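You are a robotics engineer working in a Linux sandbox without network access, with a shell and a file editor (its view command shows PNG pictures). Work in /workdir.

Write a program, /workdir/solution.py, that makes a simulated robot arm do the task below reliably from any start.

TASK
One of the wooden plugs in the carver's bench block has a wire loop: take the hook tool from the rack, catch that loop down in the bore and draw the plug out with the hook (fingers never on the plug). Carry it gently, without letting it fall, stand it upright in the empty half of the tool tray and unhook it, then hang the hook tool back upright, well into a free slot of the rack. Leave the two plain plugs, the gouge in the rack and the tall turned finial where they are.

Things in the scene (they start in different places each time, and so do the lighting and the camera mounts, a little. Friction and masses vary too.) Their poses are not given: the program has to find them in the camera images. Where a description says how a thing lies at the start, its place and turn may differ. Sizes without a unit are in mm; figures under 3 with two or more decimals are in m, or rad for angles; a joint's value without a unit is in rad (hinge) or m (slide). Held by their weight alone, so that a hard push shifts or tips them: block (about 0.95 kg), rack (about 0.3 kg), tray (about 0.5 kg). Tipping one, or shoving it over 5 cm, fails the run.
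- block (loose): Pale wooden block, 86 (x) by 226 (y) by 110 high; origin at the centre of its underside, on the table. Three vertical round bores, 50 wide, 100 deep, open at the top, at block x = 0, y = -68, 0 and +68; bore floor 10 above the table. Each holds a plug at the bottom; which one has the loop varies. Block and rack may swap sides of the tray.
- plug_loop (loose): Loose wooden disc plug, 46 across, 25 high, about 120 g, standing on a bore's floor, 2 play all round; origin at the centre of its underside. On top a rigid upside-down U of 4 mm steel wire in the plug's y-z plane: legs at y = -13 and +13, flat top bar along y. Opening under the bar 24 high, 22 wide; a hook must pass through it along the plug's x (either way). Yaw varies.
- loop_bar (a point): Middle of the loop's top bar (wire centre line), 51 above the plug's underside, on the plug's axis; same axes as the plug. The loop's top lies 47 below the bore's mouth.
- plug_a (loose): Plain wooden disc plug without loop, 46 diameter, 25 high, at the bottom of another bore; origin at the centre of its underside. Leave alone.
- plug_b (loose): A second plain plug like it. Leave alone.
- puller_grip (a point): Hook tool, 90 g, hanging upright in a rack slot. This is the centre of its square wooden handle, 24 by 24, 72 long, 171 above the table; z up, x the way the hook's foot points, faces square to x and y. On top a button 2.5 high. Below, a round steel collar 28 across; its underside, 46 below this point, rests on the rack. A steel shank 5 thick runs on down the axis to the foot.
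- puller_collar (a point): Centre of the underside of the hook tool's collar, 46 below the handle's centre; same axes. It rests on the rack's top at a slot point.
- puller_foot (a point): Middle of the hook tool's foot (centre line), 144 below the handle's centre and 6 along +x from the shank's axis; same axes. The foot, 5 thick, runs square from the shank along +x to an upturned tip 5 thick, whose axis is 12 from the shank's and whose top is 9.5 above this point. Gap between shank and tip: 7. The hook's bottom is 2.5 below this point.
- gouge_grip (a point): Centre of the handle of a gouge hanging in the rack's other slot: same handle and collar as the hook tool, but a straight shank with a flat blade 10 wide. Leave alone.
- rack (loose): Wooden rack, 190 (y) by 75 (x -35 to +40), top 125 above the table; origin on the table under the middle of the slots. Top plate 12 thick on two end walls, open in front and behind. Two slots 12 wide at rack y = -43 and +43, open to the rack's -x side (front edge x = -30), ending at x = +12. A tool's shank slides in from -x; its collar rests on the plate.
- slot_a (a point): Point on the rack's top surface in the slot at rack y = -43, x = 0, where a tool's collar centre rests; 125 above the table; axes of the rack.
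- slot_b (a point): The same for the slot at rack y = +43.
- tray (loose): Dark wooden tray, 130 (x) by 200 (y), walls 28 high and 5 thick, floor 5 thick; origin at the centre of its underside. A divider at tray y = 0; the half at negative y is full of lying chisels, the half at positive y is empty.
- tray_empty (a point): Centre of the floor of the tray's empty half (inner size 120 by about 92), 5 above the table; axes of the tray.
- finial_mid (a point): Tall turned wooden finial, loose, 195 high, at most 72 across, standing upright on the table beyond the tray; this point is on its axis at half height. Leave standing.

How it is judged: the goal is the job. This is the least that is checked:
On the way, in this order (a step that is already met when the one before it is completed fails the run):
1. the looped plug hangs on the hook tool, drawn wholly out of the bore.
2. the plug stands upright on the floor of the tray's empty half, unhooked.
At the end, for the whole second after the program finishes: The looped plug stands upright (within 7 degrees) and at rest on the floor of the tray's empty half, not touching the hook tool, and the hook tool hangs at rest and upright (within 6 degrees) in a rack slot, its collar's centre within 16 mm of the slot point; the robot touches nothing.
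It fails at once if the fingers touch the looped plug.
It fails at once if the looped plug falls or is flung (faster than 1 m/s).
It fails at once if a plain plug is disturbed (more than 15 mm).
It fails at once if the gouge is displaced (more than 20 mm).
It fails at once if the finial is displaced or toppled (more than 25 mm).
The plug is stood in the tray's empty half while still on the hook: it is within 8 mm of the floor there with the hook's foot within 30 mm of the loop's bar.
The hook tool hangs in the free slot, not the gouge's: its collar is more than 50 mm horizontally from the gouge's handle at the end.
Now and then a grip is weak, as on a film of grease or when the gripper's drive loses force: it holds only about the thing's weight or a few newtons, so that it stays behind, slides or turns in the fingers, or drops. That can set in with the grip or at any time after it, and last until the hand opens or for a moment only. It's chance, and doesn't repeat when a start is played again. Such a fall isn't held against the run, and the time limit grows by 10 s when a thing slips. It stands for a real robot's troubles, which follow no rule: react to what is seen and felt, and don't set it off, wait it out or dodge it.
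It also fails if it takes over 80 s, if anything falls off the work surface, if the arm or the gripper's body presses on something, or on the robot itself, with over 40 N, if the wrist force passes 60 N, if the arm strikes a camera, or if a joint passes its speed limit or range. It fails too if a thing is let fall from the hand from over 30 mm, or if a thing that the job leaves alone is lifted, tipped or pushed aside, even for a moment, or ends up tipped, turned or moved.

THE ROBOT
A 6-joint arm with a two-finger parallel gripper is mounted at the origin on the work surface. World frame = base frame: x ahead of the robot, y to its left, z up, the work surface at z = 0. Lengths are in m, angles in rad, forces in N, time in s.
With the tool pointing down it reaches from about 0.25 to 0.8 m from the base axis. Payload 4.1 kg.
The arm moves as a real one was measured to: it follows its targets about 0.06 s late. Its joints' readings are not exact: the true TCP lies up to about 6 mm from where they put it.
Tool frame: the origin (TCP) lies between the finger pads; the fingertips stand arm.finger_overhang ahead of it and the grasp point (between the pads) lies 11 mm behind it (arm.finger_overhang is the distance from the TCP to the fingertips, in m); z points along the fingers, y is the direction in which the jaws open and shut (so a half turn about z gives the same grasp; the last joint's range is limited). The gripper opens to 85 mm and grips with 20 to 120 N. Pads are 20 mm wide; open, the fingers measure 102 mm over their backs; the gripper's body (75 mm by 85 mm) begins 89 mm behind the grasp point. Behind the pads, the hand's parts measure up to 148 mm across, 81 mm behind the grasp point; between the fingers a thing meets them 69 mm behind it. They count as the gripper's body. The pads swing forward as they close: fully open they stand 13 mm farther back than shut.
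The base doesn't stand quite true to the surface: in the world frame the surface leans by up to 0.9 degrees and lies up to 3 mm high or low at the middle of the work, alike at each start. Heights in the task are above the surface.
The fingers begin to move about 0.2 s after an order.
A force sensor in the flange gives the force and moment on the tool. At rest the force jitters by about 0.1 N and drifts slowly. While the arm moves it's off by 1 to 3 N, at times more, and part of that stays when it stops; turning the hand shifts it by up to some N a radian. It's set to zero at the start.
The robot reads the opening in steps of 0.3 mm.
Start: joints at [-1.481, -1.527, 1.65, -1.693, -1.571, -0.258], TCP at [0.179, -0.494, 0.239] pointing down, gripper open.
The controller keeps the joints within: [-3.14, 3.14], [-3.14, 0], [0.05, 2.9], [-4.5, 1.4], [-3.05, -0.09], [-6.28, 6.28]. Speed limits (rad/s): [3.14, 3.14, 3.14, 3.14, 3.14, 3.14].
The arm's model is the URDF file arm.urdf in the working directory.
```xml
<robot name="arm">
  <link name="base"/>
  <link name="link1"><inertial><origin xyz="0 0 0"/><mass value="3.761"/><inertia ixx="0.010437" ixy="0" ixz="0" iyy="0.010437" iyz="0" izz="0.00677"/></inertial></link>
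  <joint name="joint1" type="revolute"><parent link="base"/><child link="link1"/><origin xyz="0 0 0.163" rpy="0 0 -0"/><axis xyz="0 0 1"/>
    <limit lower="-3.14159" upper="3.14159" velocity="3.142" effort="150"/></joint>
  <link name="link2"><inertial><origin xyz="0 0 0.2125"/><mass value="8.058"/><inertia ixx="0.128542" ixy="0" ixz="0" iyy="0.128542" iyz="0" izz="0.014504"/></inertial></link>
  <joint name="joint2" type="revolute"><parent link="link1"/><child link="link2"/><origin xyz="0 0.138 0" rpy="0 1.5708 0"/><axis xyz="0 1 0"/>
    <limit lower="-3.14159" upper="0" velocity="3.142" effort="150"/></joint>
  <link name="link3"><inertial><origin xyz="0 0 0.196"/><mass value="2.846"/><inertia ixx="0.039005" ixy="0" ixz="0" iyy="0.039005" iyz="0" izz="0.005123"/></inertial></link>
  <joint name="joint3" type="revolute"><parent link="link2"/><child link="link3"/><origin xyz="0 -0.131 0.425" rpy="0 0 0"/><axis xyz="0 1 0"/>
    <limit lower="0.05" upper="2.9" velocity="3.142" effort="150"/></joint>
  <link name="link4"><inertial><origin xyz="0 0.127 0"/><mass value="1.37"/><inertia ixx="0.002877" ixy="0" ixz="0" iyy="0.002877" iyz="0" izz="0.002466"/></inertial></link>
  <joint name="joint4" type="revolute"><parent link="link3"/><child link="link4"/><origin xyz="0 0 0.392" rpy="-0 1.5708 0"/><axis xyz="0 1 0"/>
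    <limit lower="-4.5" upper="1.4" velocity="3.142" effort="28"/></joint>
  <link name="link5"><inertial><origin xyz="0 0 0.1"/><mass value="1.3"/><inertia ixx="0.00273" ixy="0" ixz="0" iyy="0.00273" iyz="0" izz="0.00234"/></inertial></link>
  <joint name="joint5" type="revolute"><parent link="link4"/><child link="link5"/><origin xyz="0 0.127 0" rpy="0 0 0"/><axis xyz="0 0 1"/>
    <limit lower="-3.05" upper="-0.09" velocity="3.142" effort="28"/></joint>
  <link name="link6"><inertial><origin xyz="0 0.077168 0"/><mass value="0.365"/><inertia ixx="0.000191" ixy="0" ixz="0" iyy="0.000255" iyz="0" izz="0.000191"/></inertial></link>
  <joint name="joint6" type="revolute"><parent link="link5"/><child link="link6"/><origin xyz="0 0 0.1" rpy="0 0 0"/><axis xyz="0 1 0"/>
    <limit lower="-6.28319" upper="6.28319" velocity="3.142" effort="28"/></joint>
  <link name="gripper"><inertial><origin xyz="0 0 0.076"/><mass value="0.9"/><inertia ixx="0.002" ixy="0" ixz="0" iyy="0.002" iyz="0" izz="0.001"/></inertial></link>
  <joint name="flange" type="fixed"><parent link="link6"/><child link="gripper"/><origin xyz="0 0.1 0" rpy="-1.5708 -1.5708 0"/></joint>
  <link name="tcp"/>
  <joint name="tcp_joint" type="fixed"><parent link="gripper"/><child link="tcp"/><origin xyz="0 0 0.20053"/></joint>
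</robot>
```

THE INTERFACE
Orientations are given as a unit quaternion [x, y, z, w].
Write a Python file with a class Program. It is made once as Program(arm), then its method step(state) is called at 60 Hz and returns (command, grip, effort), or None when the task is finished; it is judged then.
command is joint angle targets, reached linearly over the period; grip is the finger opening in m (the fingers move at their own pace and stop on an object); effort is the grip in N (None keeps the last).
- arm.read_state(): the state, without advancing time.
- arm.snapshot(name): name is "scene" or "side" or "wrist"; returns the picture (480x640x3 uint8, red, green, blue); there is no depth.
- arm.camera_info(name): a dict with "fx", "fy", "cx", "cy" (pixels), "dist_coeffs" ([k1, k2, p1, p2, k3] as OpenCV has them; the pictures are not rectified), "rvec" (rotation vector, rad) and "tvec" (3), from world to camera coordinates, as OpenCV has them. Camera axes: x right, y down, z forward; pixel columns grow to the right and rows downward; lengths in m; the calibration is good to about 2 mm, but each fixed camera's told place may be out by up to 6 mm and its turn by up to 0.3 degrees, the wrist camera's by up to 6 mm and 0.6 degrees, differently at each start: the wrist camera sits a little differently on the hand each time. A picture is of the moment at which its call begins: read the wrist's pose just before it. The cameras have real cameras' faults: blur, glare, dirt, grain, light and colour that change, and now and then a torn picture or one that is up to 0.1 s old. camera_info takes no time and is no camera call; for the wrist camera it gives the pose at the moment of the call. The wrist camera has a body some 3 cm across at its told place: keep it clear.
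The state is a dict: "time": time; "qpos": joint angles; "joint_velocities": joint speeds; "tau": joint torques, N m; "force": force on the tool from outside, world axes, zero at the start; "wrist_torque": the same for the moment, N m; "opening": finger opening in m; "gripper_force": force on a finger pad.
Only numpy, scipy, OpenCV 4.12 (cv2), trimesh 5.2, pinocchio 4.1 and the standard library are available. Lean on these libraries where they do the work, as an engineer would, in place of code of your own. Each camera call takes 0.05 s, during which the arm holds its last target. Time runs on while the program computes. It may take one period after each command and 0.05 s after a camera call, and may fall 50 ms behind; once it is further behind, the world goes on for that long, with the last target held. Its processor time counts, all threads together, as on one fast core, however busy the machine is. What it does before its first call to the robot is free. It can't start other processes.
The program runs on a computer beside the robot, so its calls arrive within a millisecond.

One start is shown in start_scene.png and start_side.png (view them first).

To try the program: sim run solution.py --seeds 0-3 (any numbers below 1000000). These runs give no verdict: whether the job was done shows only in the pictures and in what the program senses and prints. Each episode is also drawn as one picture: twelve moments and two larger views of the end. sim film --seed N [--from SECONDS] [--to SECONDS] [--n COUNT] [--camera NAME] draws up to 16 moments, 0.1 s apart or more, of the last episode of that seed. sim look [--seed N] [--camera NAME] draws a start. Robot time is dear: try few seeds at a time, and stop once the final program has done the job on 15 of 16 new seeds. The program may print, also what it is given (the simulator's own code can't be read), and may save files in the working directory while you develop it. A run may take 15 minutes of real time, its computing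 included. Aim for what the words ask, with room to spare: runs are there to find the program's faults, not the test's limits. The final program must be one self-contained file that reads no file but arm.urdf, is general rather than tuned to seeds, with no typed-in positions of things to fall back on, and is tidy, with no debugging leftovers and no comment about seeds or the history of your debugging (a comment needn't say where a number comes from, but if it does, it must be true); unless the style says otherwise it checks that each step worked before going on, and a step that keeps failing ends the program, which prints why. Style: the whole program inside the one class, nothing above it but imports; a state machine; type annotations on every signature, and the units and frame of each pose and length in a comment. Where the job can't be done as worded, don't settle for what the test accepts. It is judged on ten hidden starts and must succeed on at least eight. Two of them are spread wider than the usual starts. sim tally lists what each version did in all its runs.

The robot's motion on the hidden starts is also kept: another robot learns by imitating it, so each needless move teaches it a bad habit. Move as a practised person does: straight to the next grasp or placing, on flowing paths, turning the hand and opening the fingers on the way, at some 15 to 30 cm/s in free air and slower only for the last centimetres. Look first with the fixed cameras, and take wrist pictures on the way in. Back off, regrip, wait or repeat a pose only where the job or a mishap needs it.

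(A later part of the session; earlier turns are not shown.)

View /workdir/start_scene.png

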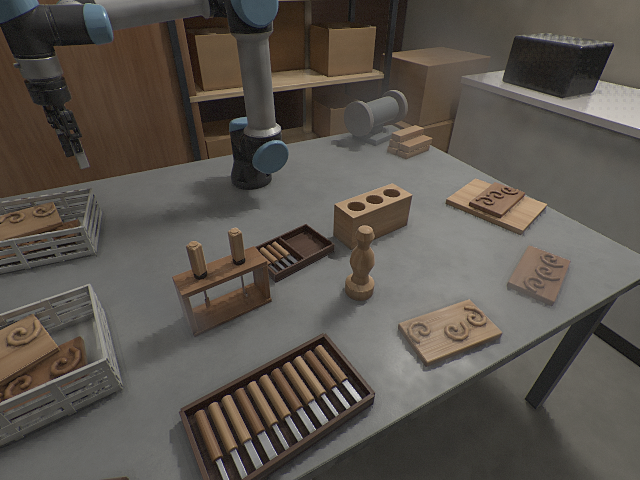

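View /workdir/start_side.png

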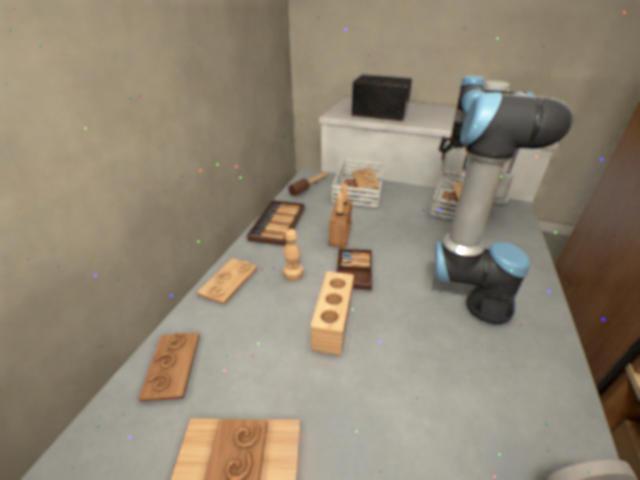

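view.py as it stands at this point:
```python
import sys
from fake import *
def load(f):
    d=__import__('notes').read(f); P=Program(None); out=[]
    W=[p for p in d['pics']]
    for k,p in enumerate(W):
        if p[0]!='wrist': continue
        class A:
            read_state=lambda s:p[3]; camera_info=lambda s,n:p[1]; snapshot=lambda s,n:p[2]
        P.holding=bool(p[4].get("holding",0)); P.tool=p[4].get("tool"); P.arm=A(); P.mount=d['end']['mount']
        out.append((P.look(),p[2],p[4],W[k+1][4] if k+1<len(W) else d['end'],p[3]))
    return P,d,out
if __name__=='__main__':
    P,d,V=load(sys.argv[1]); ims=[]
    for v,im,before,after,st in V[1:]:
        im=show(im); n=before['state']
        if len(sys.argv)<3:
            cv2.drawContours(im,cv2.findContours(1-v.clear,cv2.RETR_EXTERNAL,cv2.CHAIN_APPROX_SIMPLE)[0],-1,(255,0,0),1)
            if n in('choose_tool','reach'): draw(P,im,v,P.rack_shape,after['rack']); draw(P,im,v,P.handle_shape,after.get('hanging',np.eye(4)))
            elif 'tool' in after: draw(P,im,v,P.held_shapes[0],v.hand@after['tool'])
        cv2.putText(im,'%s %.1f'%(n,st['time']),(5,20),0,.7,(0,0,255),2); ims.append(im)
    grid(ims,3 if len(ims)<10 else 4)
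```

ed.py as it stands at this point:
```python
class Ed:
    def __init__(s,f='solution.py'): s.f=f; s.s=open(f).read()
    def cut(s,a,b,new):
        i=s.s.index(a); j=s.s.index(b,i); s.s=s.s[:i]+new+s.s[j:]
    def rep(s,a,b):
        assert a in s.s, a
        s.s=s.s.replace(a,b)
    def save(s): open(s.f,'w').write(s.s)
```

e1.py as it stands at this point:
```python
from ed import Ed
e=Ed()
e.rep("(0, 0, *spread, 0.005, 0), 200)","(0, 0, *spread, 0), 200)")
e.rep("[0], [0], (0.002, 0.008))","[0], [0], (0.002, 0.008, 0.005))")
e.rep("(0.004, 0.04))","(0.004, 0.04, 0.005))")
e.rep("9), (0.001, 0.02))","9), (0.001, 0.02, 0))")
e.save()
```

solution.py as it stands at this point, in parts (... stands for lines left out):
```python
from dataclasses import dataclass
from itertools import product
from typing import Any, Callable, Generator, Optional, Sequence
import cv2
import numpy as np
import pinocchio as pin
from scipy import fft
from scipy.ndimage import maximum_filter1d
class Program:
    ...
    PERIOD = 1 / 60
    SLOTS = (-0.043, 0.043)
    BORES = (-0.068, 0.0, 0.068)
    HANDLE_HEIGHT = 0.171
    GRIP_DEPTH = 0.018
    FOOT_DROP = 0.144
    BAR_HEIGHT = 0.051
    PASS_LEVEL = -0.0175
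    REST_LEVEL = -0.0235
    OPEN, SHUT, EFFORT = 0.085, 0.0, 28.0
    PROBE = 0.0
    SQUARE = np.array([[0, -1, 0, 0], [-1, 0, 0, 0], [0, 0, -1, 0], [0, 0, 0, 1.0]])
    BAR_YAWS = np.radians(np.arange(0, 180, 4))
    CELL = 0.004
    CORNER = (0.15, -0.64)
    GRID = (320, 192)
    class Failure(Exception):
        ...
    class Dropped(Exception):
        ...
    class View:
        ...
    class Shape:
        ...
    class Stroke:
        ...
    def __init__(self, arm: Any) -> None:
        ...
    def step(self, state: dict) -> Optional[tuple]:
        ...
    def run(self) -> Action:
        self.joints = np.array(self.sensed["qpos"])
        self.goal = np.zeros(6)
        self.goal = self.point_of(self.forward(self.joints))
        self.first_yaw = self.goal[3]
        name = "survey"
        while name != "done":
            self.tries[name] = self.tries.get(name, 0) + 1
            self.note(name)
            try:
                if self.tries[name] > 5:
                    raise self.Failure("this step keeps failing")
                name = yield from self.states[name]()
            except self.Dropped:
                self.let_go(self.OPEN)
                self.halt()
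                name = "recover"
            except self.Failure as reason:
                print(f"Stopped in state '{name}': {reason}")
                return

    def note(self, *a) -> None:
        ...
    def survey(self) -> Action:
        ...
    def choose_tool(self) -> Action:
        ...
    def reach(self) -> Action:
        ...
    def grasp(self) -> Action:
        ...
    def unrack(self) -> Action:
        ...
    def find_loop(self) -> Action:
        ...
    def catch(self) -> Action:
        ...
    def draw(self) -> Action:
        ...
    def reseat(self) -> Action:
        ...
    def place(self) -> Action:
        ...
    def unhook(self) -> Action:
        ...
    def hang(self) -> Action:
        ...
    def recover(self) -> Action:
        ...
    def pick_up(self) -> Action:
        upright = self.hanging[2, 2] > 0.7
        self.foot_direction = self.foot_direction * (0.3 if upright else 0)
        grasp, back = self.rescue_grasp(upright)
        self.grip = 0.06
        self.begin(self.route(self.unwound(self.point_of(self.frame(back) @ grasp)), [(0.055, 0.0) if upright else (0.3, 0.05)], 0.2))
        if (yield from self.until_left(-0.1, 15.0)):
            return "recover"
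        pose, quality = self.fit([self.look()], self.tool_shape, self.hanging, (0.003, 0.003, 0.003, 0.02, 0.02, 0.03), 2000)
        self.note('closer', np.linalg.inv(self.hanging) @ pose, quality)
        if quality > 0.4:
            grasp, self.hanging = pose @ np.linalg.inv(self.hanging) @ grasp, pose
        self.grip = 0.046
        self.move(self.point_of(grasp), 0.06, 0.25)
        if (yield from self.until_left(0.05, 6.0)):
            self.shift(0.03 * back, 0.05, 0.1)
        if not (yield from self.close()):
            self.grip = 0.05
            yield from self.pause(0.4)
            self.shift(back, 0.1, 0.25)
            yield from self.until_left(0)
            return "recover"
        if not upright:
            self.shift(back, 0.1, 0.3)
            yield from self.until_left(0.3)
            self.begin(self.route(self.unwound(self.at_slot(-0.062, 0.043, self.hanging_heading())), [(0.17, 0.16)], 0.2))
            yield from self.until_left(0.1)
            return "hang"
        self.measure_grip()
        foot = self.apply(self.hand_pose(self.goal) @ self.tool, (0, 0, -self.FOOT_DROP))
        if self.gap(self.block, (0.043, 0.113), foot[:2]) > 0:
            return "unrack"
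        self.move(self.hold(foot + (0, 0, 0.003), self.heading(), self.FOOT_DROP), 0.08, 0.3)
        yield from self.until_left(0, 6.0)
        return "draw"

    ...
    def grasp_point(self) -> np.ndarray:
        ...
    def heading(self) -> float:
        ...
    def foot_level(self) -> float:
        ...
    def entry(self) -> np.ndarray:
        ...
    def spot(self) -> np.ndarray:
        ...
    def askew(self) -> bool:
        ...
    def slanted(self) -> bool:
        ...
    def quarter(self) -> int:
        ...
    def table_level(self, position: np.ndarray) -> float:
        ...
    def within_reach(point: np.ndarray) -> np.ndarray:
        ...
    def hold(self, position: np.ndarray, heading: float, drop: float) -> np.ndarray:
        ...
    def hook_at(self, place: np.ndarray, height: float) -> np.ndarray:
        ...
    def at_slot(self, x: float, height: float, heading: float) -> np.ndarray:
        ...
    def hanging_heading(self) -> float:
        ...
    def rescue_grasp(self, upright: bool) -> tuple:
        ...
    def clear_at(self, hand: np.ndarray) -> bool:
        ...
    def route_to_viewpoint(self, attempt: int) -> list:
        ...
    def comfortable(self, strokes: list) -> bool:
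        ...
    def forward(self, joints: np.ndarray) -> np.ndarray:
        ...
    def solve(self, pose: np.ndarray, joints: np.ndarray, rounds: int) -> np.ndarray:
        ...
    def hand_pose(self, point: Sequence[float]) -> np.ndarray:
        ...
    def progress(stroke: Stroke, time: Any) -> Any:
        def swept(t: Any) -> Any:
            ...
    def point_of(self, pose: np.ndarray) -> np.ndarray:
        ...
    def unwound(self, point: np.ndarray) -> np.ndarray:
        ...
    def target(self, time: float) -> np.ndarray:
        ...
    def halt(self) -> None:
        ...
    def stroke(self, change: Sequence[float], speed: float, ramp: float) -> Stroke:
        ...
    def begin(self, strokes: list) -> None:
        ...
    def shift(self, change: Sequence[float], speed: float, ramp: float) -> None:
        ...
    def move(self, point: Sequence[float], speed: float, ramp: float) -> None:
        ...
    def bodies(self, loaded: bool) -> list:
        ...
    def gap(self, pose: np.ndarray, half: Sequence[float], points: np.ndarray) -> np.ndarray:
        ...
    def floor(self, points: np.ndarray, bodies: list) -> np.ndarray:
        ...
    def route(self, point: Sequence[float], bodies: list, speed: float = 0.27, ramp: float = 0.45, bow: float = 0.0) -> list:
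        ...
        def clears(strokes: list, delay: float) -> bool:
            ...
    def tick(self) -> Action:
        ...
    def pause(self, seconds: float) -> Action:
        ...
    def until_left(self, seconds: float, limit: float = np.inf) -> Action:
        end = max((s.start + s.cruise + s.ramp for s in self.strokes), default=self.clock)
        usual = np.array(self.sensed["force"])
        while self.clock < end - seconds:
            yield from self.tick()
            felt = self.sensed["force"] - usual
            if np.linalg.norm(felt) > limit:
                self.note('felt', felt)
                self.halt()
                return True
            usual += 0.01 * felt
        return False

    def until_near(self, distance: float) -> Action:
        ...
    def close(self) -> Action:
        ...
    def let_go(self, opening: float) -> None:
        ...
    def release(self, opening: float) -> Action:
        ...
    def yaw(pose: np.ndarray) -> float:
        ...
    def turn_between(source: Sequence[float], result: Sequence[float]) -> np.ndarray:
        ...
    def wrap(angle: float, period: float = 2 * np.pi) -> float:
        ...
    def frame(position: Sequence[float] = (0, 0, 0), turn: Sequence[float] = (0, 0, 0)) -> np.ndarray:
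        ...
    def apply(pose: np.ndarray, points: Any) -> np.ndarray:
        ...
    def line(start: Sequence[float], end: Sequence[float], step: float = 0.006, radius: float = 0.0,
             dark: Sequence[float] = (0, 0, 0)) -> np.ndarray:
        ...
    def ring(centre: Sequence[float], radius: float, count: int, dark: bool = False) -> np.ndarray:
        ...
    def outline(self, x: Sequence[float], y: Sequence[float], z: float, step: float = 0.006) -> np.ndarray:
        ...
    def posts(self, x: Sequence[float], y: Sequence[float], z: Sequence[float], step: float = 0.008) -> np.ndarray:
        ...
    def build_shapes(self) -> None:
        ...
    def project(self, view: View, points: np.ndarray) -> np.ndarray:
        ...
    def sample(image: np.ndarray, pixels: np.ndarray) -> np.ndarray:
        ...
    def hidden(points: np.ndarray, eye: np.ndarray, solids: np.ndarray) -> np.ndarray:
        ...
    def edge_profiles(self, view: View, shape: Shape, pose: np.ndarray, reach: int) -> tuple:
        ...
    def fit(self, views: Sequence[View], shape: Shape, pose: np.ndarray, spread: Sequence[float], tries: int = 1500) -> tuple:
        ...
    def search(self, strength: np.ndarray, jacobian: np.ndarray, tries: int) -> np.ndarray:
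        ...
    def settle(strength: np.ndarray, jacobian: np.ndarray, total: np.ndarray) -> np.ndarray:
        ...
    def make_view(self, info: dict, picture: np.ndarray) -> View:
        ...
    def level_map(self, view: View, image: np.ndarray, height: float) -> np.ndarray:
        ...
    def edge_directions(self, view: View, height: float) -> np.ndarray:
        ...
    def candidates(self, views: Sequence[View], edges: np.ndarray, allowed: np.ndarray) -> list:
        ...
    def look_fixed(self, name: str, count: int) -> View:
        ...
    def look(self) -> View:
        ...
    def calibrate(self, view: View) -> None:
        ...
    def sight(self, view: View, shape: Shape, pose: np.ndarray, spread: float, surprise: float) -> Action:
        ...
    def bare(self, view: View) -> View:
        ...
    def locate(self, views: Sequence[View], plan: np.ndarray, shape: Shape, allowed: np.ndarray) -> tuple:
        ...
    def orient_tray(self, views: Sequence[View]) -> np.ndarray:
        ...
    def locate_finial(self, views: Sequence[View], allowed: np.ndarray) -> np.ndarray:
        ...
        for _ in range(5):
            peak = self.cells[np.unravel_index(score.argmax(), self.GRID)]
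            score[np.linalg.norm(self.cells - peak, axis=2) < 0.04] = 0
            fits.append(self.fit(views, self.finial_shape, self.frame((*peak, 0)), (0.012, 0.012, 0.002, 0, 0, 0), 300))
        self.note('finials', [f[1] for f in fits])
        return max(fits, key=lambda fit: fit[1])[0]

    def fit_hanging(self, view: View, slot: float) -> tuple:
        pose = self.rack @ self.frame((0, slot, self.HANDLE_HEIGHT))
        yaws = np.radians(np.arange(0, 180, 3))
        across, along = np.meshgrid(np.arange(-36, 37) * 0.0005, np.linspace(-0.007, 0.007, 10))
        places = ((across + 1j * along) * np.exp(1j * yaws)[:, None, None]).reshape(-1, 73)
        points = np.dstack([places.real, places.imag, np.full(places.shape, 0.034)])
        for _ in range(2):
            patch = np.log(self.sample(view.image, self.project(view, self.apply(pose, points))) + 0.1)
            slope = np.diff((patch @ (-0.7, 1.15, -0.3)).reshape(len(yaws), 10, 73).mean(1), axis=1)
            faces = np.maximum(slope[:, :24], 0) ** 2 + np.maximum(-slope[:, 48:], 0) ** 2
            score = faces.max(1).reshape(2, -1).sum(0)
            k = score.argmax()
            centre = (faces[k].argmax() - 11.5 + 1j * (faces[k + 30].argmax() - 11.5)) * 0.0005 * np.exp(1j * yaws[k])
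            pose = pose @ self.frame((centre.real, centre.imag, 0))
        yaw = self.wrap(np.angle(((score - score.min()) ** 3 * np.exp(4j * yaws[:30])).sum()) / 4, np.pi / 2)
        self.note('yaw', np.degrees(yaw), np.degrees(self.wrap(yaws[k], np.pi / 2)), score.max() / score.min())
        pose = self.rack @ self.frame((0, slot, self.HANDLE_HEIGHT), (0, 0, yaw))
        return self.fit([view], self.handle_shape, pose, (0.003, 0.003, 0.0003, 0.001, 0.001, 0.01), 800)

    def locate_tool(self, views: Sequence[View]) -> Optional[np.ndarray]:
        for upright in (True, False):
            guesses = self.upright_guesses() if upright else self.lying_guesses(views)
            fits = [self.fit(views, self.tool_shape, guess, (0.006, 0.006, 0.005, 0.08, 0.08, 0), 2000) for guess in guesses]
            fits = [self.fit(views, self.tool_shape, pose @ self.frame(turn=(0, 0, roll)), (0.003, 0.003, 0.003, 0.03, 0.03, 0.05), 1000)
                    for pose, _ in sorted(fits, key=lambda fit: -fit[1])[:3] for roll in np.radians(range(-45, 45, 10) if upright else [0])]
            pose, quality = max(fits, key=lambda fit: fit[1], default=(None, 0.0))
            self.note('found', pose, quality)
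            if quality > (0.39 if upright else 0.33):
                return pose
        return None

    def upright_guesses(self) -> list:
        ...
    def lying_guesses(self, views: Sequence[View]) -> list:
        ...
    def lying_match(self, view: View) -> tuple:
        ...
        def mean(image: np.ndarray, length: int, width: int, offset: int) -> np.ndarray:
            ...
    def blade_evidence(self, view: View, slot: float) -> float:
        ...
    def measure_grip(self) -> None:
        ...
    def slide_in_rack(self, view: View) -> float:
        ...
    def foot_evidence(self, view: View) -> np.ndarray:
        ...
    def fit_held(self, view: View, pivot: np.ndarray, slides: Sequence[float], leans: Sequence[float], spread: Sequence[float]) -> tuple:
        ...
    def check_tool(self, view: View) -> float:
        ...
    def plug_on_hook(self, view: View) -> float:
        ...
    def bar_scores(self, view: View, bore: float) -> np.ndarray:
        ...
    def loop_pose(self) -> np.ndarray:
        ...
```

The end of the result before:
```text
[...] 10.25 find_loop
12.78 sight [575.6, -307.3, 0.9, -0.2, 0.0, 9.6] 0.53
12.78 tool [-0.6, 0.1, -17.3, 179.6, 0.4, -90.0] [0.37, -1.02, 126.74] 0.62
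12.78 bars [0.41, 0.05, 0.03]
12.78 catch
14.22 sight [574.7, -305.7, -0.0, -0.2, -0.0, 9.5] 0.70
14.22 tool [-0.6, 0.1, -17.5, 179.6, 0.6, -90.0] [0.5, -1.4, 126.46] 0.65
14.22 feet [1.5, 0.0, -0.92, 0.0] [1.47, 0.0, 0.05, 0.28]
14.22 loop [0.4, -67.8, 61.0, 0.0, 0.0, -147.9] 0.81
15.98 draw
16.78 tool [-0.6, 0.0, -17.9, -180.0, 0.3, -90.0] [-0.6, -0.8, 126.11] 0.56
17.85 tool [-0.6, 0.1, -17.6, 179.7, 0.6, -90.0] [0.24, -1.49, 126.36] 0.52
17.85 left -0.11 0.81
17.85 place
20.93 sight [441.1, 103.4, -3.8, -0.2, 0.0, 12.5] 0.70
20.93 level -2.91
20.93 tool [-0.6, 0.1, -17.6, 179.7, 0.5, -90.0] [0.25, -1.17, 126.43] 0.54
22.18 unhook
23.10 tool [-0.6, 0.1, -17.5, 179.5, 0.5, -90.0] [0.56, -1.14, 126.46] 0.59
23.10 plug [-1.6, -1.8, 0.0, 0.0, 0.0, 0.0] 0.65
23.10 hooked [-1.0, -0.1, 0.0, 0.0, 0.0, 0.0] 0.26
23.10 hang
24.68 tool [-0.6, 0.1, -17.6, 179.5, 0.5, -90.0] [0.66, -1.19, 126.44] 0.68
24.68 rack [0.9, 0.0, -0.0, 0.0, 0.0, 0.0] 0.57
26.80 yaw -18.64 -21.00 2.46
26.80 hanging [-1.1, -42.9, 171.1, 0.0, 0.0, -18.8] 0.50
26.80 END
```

```bash
cd /workdir && cat > hy.py <<'E'
from view import *
ims=[]
for f in sys.argv[1:]:
    P,d,V=load(f)
    for v,im,b,a,st in V:
        if b['state']=='reach' or (b['state']=='hang' and not b['holding']):
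            P.rack=a['rack']; slot=float(a['slot']); log=[]; P.note=lambda *a: log.append(a)
            t=time.process_time(); pose,q=P.fit_hanging(v,slot); t=time.process_time()-t
            qs=[P.fit([v],P.handle_shape,P.rack@P.frame((0,slot,0.171),(0,0,np.radians(y))),(0.003,0.003,0.0003,0.001,0.001,0.01),400)[1] for y in range(-45,45,10)]
            r=vec(np.linalg.inv(P.rack)@pose); print(f,b['state'],r[[0,1,5]],round(q,2),np.round(log[0][1:],1),np.round(qs,2),-45+10*np.argmax(qs),round(t,3))
            u=P.project(v,pose[:3,3]).astype(int); c=cv2.resize(cv2.getRectSubPix(show(im),(130,130),(float(u[0]),float(u[1]+15))),None,fx=2.4,fy=2.4,interpolation=cv2.INTER_CUBIC)
            draw(P,c,v,P.handle_shape,pose,2.4,off=u+(0,15)-64.5); cv2.putText(c,f'{f} {r[5]}',(5,20),0,.6,(0,0,255),2); ims.append(c)
grid(ims,7)
E
python3 hy.py df_0 r_0 r_1 r_2 r_3 r_5 r_6 r_7 r_9 p_7 p_8 dc_9 da_5 db_1
```

View /workdir/pics/z.png

```text
df_0 reach [ -1.7 -40.8  26.4] 0.34 [26.7 27.   2.4] [0.49 0.62 0.63 0.39 0.31 0.29 0.35 0.35 0.38] -25 0.026
df_0 reach [ -0.9 -39.1 -40.1] 0.49 [-40.1 -42.    4.9] [0.45 0.45 0.48 0.31 0.31 0.31 0.3  0.31 0.31] -25 0.05
df_0 hang [ -1.1 -42.9 -18.8] 0.51 [-18.6 -21.    2.5] [0.28 0.33 0.46 0.46 0.37 0.28 0.25 0.26 0.27] -25 0.032
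r_0 reach [ -0.1 -43.1 -31.1] 0.48 [-31.  -30.    2.9] [0.37 0.47 0.47 0.32 0.21 0.21 0.26 0.24 0.29] -35 0.027
r_0 hang [  0.5 -43.6 -21.4] 0.51 [-21.5 -21.    2.2] [0.27 0.33 0.46 0.48 0.4  0.29 0.25 0.27 0.29] -15 0.028
r_1 reach [-1.  42.6 16.6] 0.55 [16.8 18.   5.4] [0.26 0.25 0.29 0.28 0.37 0.43 0.55 0.45 0.36] 15 0.033
r_1 hang [ 0.5 42.4 19.7] 0.57 [19.7 18.   5.8] [0.35 0.26 0.3  0.29 0.3  0.42 0.6  0.59 0.42] 15 0.024
r_2 reach [ 0.5 43.4 -9.3] 0.36 [-9.1 -9.   4.2] [0.17 0.19 0.28 0.33 0.34 0.24 0.17 0.21 0.19] -5 0.028
r_2 hang [  0.5  42.9 -20.9] 0.36 [-20.8 -21.    4.2] [0.2  0.27 0.35 0.38 0.26 0.25 0.21 0.17 0.16] -15 0.041
r_3 reach [  1.4 -43.2 -34.6] 0.48 [-34.6 -33.    4.6] [0.41 0.48 0.44 0.32 0.28 0.26 0.24 0.25 0.28] -35 0.022
r_3 hang [  1.  -43.6 -20.5] 0.39 [-20.3 -21.    4.6] [0.23 0.33 0.41 0.39 0.32 0.21 0.21 0.23 0.19] -25 0.024
Traceback (most recent call last):
  File "/workdir/hy.py", line 6, in <module>
    if b['state']=='reach' or (b['state']=='hang' and not b['holding']):
                                                          ~^^^^^^^^^^^
KeyError: 'holding'
```

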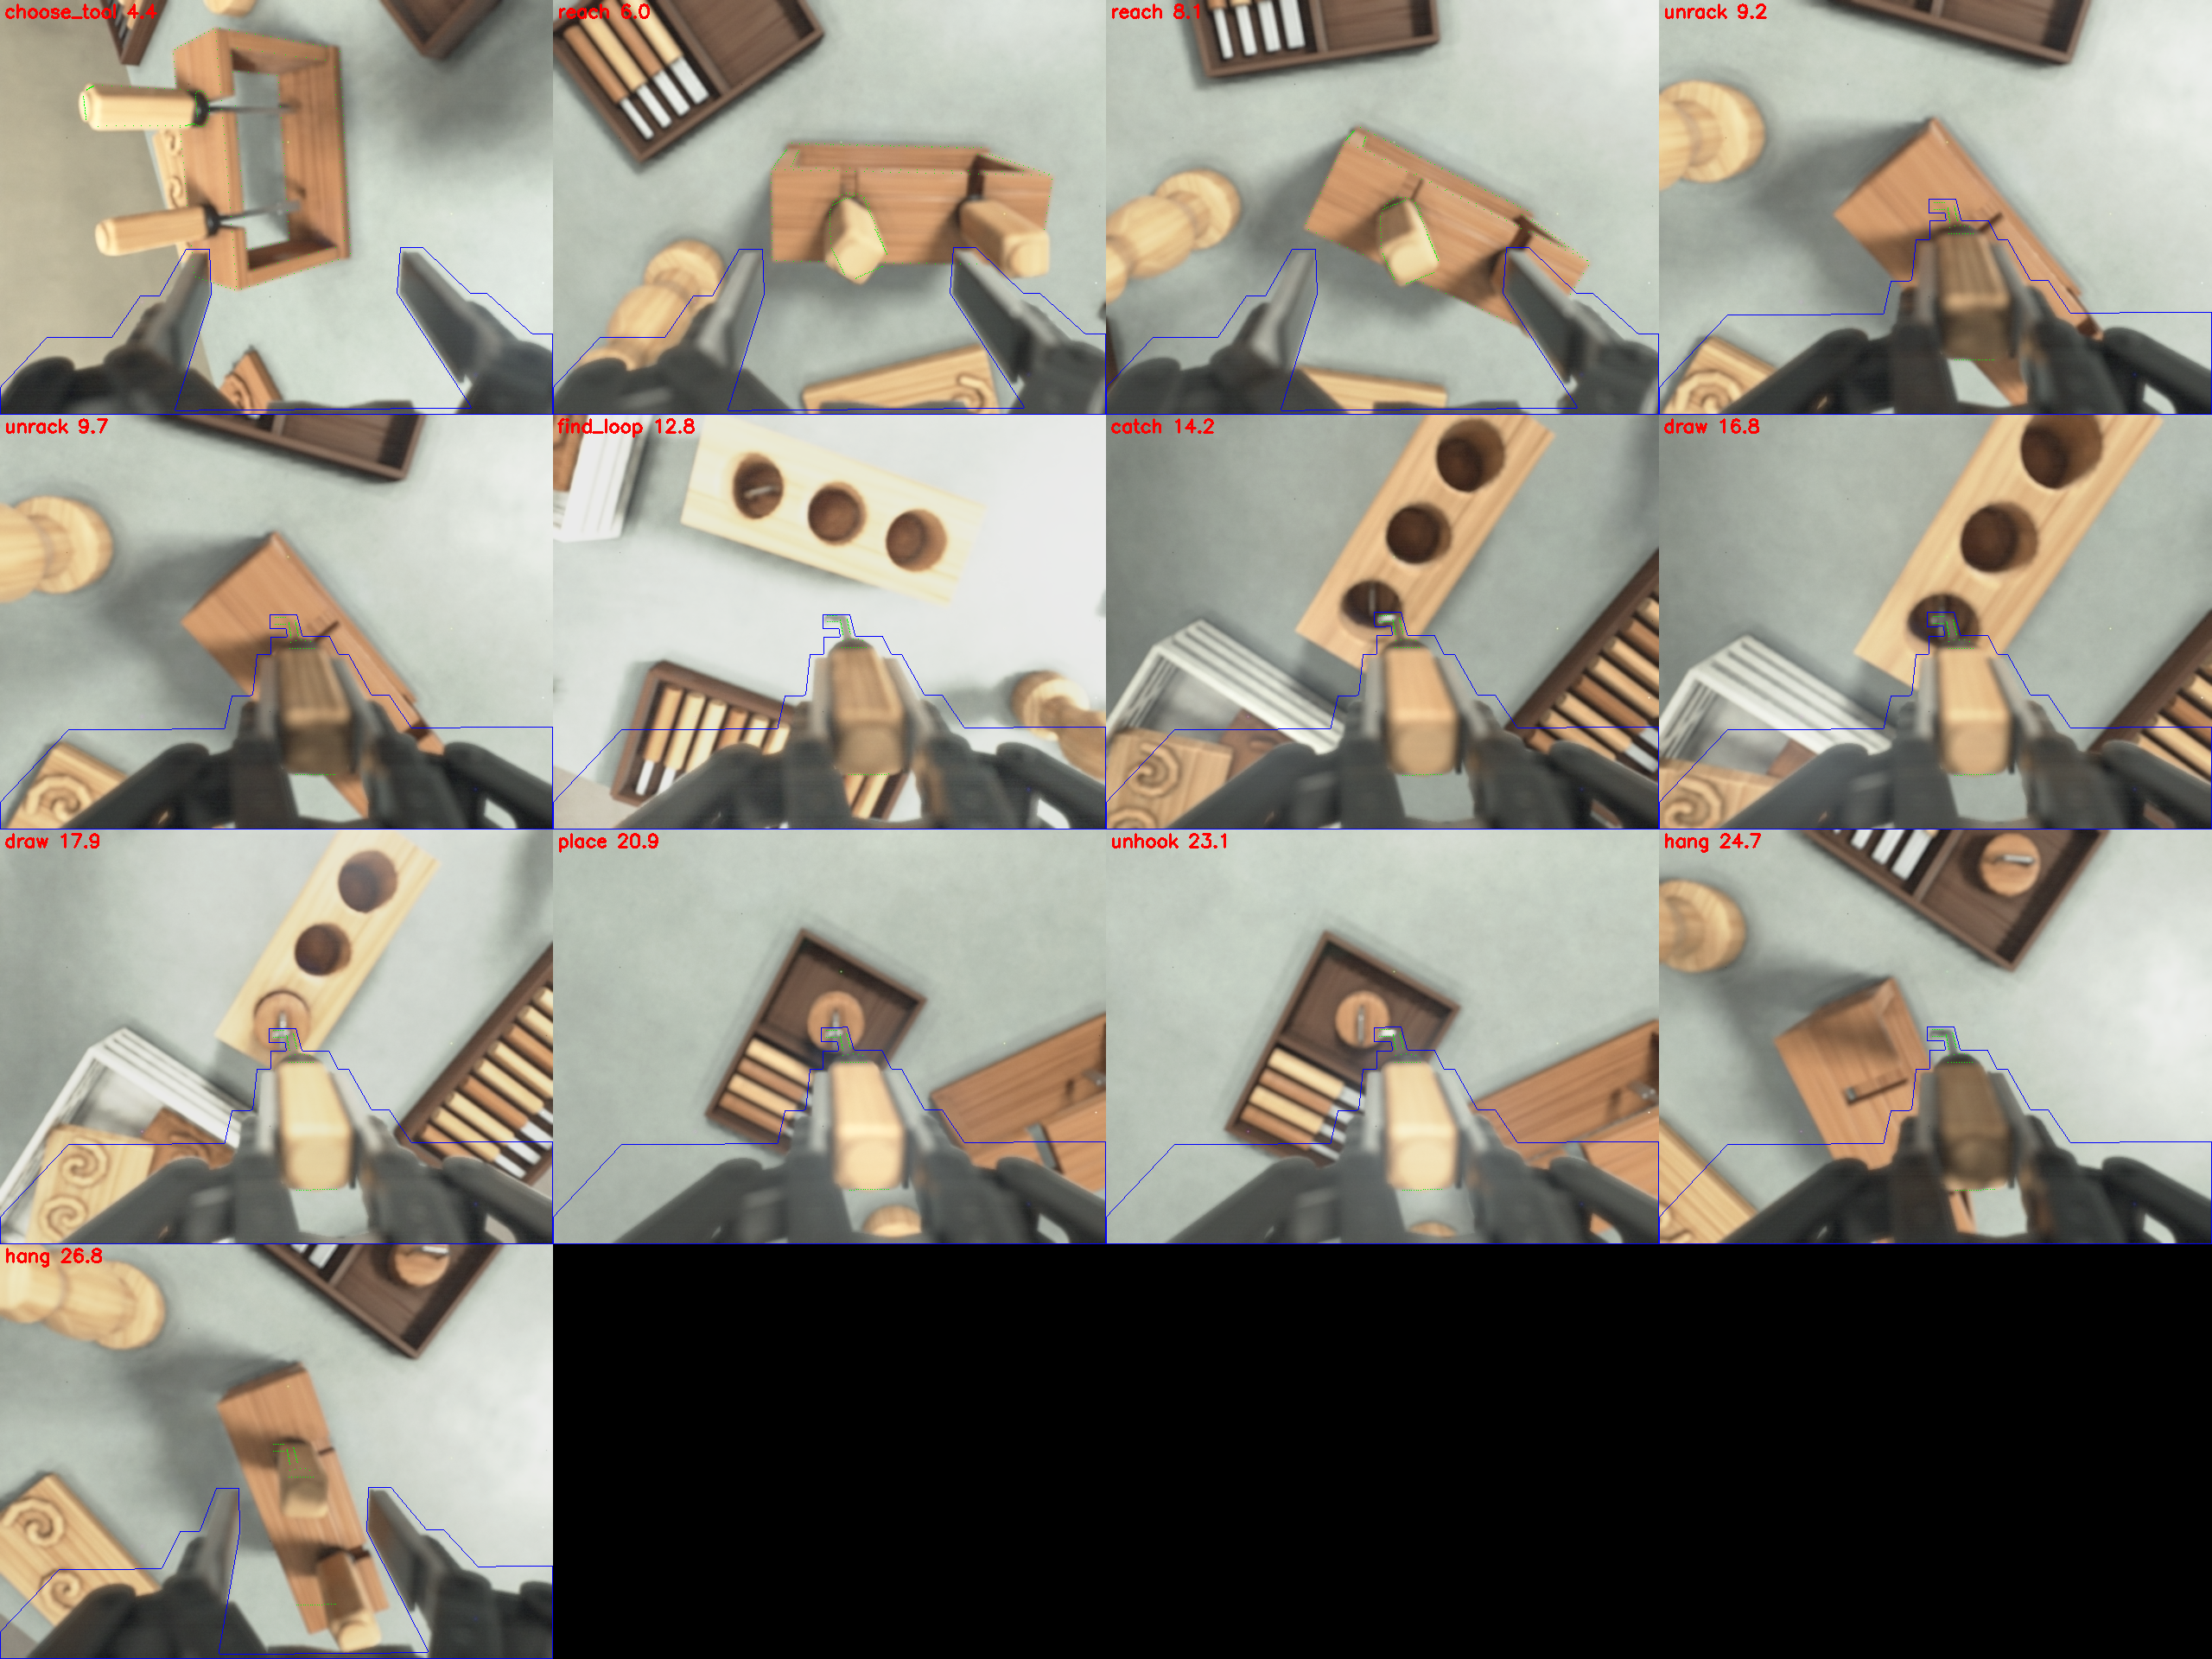

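```bash
cd /workdir && sed -i "s/not b\['holding'\]/not b.get('holding',1)/" hy.py && python3 hy.py r_5 r_6 r_7 r_9 p_7 p_8 dc_9 dd_7 da_5 db_1 de_2 wa_3
```

View /workdir/pics/z.png

```text
p_7 reach [  2.4 -43.5 -14.9] 0.39 [-14.4 -15.    3.1] [0.19 0.26 0.43 0.39 0.32 0.18 0.25 0.23 0.22] -25 0.024
p_7 hang [  0.9 -43.   19.3] 0.42 [20.  21.   3.6] [0.32 0.28 0.3  0.29 0.28 0.41 0.45 0.43 0.32] 15 0.031
p_8 reach [  0.1 -44.3  21.4] 0.43 [21.  15.   3.7] [0.32 0.3  0.31 0.32 0.3  0.38 0.44 0.52 0.48] 25 0.036
p_8 hang [ -0.2 -43.7   6.5] 0.46 [7. 6. 3.] [0.3  0.27 0.28 0.32 0.45 0.47 0.41 0.4  0.32] 5 0.025
dc_9 reach [  1.   43.1 -21.4] 0.53 [-22.  -18.    3.6] [0.25 0.35 0.49 0.54 0.43 0.33 0.22 0.19 0.23] -15 0.023
dc_9 hang [-0.4 43.3 12.2] 0.37 [12.1 12.   2.5] [0.25 0.2  0.19 0.23 0.25 0.4  0.37 0.27 0.3 ] 5 0.024
dd_7 reach [  2.4 -43.5 -15. ] 0.39 [-14.5 -15.    3.2] [0.2  0.28 0.45 0.39 0.31 0.19 0.26 0.22 0.22] -25 0.021
da_5 reach [  0.2 -43.2   3.5] 0.54 [3.6 3.  6.6] [0.24 0.24 0.29 0.3  0.47 0.54 0.38 0.35 0.23] 5 0.022
da_5 reach [ -0.7 -43.   -0.2] 0.59 [-0.2  0.   2.5] [0.32 0.3  0.36 0.43 0.59 0.57 0.41 0.27 0.33] -5 0.023
da_5 reach [  0.  -42.4 -15.6] 0.38 [-16.   -3.    2.5] [0.33 0.26 0.32 0.35 0.54 0.5  0.36 0.28 0.35] -5 0.023
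da_5 reach [  0.1 -42.9  -5. ] 0.55 [-5.7  0.   2.4] [0.34 0.27 0.33 0.41 0.56 0.51 0.37 0.26 0.3 ] -5 0.023
db_1 reach [-1.1 42.8 16.5] 0.55 [16.7 15.   5.4] [0.29 0.23 0.27 0.3  0.35 0.46 0.54 0.44 0.37] 15 0.031
db_1 reach [-5.7 44.   4.2] 0.35 [4.3 6.  2.6] [0.26 0.26 0.19 0.23 0.35 0.43 0.27 0.26 0.33] 5 0.031
db_1 hang [ 0.7 42.4 20.4] 0.57 [20.4 21.   6. ] [0.33 0.29 0.25 0.31 0.32 0.43 0.6  0.57 0.4 ] 15 0.032
de_2 reach [  0.5  43.5 -12.3] 0.32 [-12.3  -9.    3.3] [0.15 0.18 0.26 0.31 0.33 0.22 0.16 0.18 0.17] -5 0.027
wa_3 reach [  1.4 -43.2 -34.3] 0.51 [-34.2 -33.    4.9] [0.4  0.51 0.46 0.36 0.25 0.26 0.21 0.25 0.29] -35 0.031
wa_3 hang [ -0.6 -46.3 -18.9] 0.46 [-18.9 -18.    5.4] [0.22 0.35 0.43 0.45 0.33 0.23 0.23 0.24 0.23] -15 0.03
```

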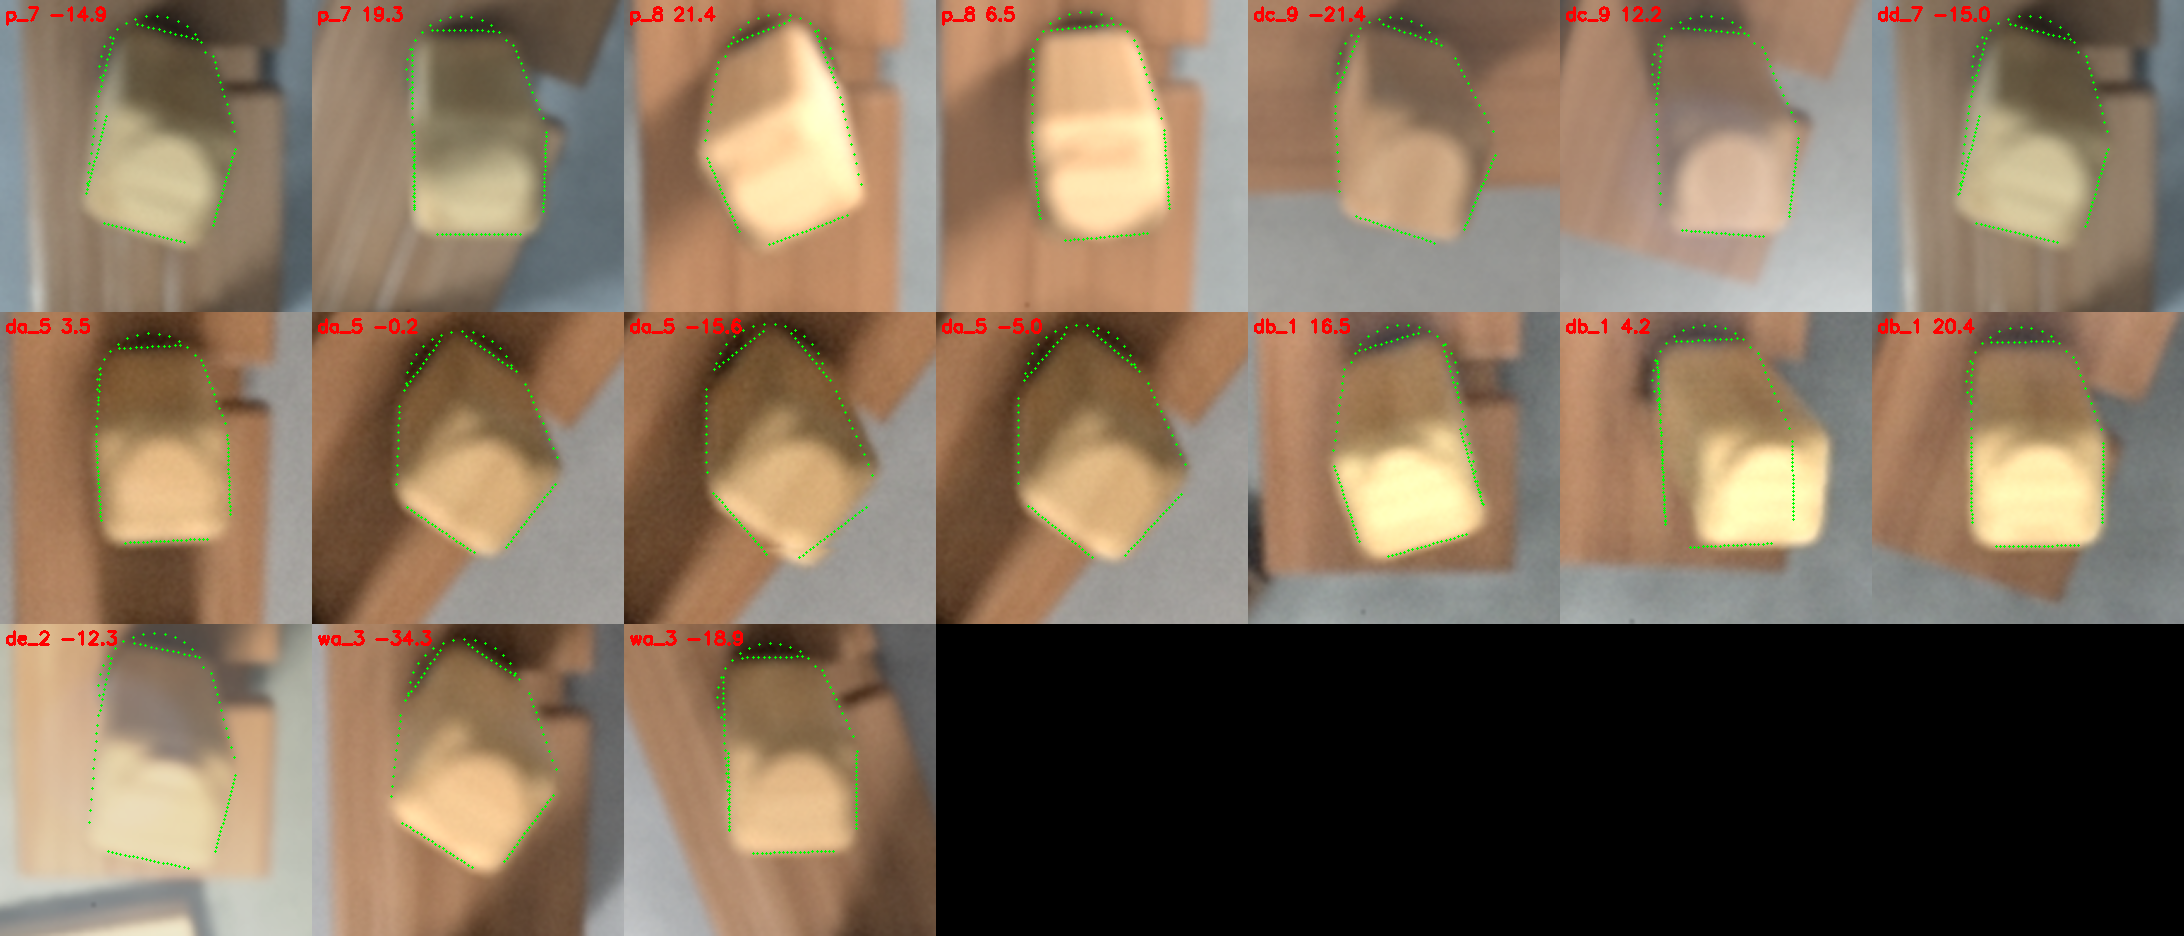

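```bash
cd /workdir && cat > e1.py <<'E'
from ed import Ed
e=Ed()
e.cut("    def fit_hanging(","    def locate_tool(",'''    def fit_hanging(self, view: View, slot: float) -> tuple:
        yaws = np.radians(np.arange(-45, 45, 10))
        fits = [self.fit([view], self.handle_shape, self.rack @ self.frame((0, slot, self.HANDLE_HEIGHT), (0, 0, yaw)),
                         (0.003, 0.003, 0.0003, 0.001, 0.001, 0.01), 300) for yaw in yaws]
        qualities = np.array([quality for _, quality in fits])
        yaw = np.angle((qualities - qualities.min()) ** 3 @ np.exp(4j * yaws)) / 4
        best = qualities.argmax()
        self.note('yaw', np.degrees(yaw), qualities.max() / qualities.min())
        return self.fit([view], self.handle_shape, fits[best][0] @ self.frame(turn=(0, 0, yaw - yaws[best])),
                        (0.001, 0.001, 0.0003, 0.001, 0.001, 0.02), 200)

''')
e.rep('''                self.halt()
                return True''','''                self.halt()
                yield from self.pause(0.15)
                return True''')
e.rep("foot + (0, 0, 0.003), self.heading()","foot + (0, 0, 0.007), self.heading()")
e.save()
E
python3 e1.py; sed -i 's/qs=\[P.fit.*/qs=[0]/' hy.py; python3 hy.py df_0 r_0 r_1 r_2 r_3 p_7 p_8 dc_9 dd_7 da_5 db_1 de_2 wa_3
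```

```text
df_0 reach [  0.4 -43.  -31.7] 0.62 [-31.    2.2] [0] -45 0.088
df_0 reach [ -0.6 -39.9 -33.5] 0.47 [-33.8   1.6] [0] -45 0.095
df_0 hang [ -1.1 -42.9 -19.2] 0.5 [-19.1   1.9] [0] -45 0.098
r_0 reach [ -0.1 -43.1 -31.2] 0.47 [-31.4   2.4] [0] -45 0.099
r_0 hang [  0.6 -43.5 -19.8] 0.5 [-18.3   2. ] [0] -45 0.106
r_1 reach [-1.  42.7 15.6] 0.55 [15.2  2.1] [0] -45 0.096
r_1 hang [ 0.5 42.5 20.2] 0.57 [19.7  2.3] [0] -45 0.084
r_2 reach [  0.5  43.4 -10.9] 0.36 [-10.2   2.1] [0] -45 0.087
r_2 hang [  0.5  42.9 -19.6] 0.36 [-18.5   2.4] [0] -45 0.079
r_3 reach [  1.4 -43.2 -34. ] 0.48 [-33.6   2.6] [0] -45 0.086
r_3 hang [  1.  -43.6 -20.6] 0.39 [-20.5   1.9] [0] -45 0.081
p_7 reach [  1.9 -43.2 -19.2] 0.44 [-19.6   2.3] [0] -45 0.077
p_7 hang [  0.8 -43.   15.8] 0.46 [14.6  1.7] [0] -45 0.085
p_8 reach [  0.7 -44.   26.5] 0.52 [25.6  1.8] [0] -45 0.081
p_8 hang [ -0.2 -43.6   5.4] 0.48 [7.2 1.8] [0] -45 0.087
dc_9 reach [  1.2  43.2 -17.3] 0.53 [-18.5   2.7] [0] -45 0.088
dc_9 hang [-0.7 43.4 10.4] 0.42 [9.6 2. ] [0] -45 0.087
dd_7 reach [  2.  -43.2 -19.6] 0.45 [-20.6   2.6] [0] -45 0.093
da_5 reach [  0.2 -43.1   2.8] 0.54 [2.8 2.5] [0] -45 0.096
da_5 reach [ -0.7 -43.   -0.2] 0.58 [-0.9  2.2] [0] -45 0.09
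da_5 reach [  0.1 -43.2  -0.5] 0.54 [-1.1  2.1] [0] -45 0.097
da_5 reach [  0.2 -43.   -0.1] 0.55 [-1.3  2. ] [0] -45 0.093
db_1 reach [-1.1 42.8 15.6] 0.54 [15.2  2.2] [0] -45 0.089
db_1 reach [-11.9  43.9   6. ] 0.41 [9.2 1.9] [0] -45 0.079
db_1 hang [ 0.6 42.5 20.3] 0.58 [19.4  2.7] [0] -45 0.082
de_2 reach [  0.8  43.4 -10.2] 0.34 [-9.7  2.1] [0] -45 0.083
wa_3 reach [  1.4 -43.1 -33.2] 0.51 [-32.1   2.4] [0] -45 0.108
wa_3 hang [ -0.6 -46.3 -20. ] 0.46 [-20.1   2.1] [0] -45 0.093
```

```bash
cd /workdir && cp solution.py v2.py && OMP_NUM_THREADS=1 python3 - <<'E'
from view import *
import glob
P,d,V=load('wa_3'); v=V[5][0]
for n in (1200,19000):
    pts=np.random.rand(n,3)*0.1+(0.5,0.3,0); t=time.process_time()
    for _ in range(20): a=P.project(v,pts)
    t1=time.process_time(); inv=np.linalg.inv(v.pose)
    for _ in range(20): b=cv2.projectPoints(pts,cv2.Rodrigues(inv[:3,:3])[0],inv[:3,3],v.matrix,v.distortion)[0]
    print(n,(t1-t)/20,(time.process_time()-t1)/20)
for p in d['pics'][:4]: print(p[0],np.linalg.inv(P.frame(p[1]['tvec'],p[1]['rvec']))[:3,3].round(2))
for f in sorted(glob.glob('data/s_*.pkl')):
    P,d=surveyed(f); print(f,*[vec(T)[[0,1,5]] for T in (P.rack,P.block,P.tray,P.finial)])
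E
```

```text
1200 0.00012641995000000071 0.0003452411000000044
19000 0.0012962914499999977 0.004996100600000003
wrist [ 0.21 -0.56  0.42]
scene [ 1.2  -0.38  0.68]
scene [ 1.2  -0.38  0.68]
side [0.25 0.89 0.8 ]
data/s_0.pkl [623.2 224.2 -22.4] [ 570.2 -309.3    9. ] [439.7 105.8  11.8] [645.7  -1.1   0. ]
data/s_1.pkl [ 422.5 -231.9   29.2] [546.4 272.5  -3.6] [469.    6.7  -5.8] [721. -51.   0.]
data/s_14.pkl [ 584.8 -175.9   42. ] [475.1 369.1   8.8] [439.   48.    5.4] [693.2 -48.6   0. ]
data/s_15.pkl [467.4 266.5 -25.4] [ 509.2 -209.3   -6. ] [601.6  55.6   1.9] [755.7 -21.6   0. ]
data/s_16.pkl [ 420.5 -223.    -7.6] [582.  323.5  14.6] [510.1  51.7 -12.3] [709.2  45.8   0. ]
data/s_17.pkl [559.7 326.  -15. ] [ 570.9 -200.8    4.6] [443.1  10.1 -14.7] [699.6  14.6   0. ]
data/s_18.pkl [ 459.  -405.4  -47.5] [441.2 295.1   2.8] [531.1 -39.4  13.6] [693.4  35.6   0. ]
data/s_5.pkl [ 567.3 -343.8   13.6] [485.7 278.2 -18.1] [510.   2.  -2.] [702.4  76.6   0. ]
data/s_6.pkl [621.8 185.9 -29.2] [ 463.6 -202.    -6.8] [413.9  99.9 -16.9] [672.1  61.8   0. ]
data/s_7.pkl [ 407.8 -258.9  -14.6] [617.1 366.5  12.8] [572.  -34.9  -9.1] [720.6   8.9   0. ]
data/s_8.pkl [449.1 326.6  14.4] [ 466.7 -339.3   -5.3] [547.2 -53.  -11.1] [725.6  65.4   0. ]
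data/s_9.pkl [ 441.9 -384.5  -18.2] [619.2 192.4  15.8] [558.3 -43.  -17.3] [718.6  19.2   0. ]
```

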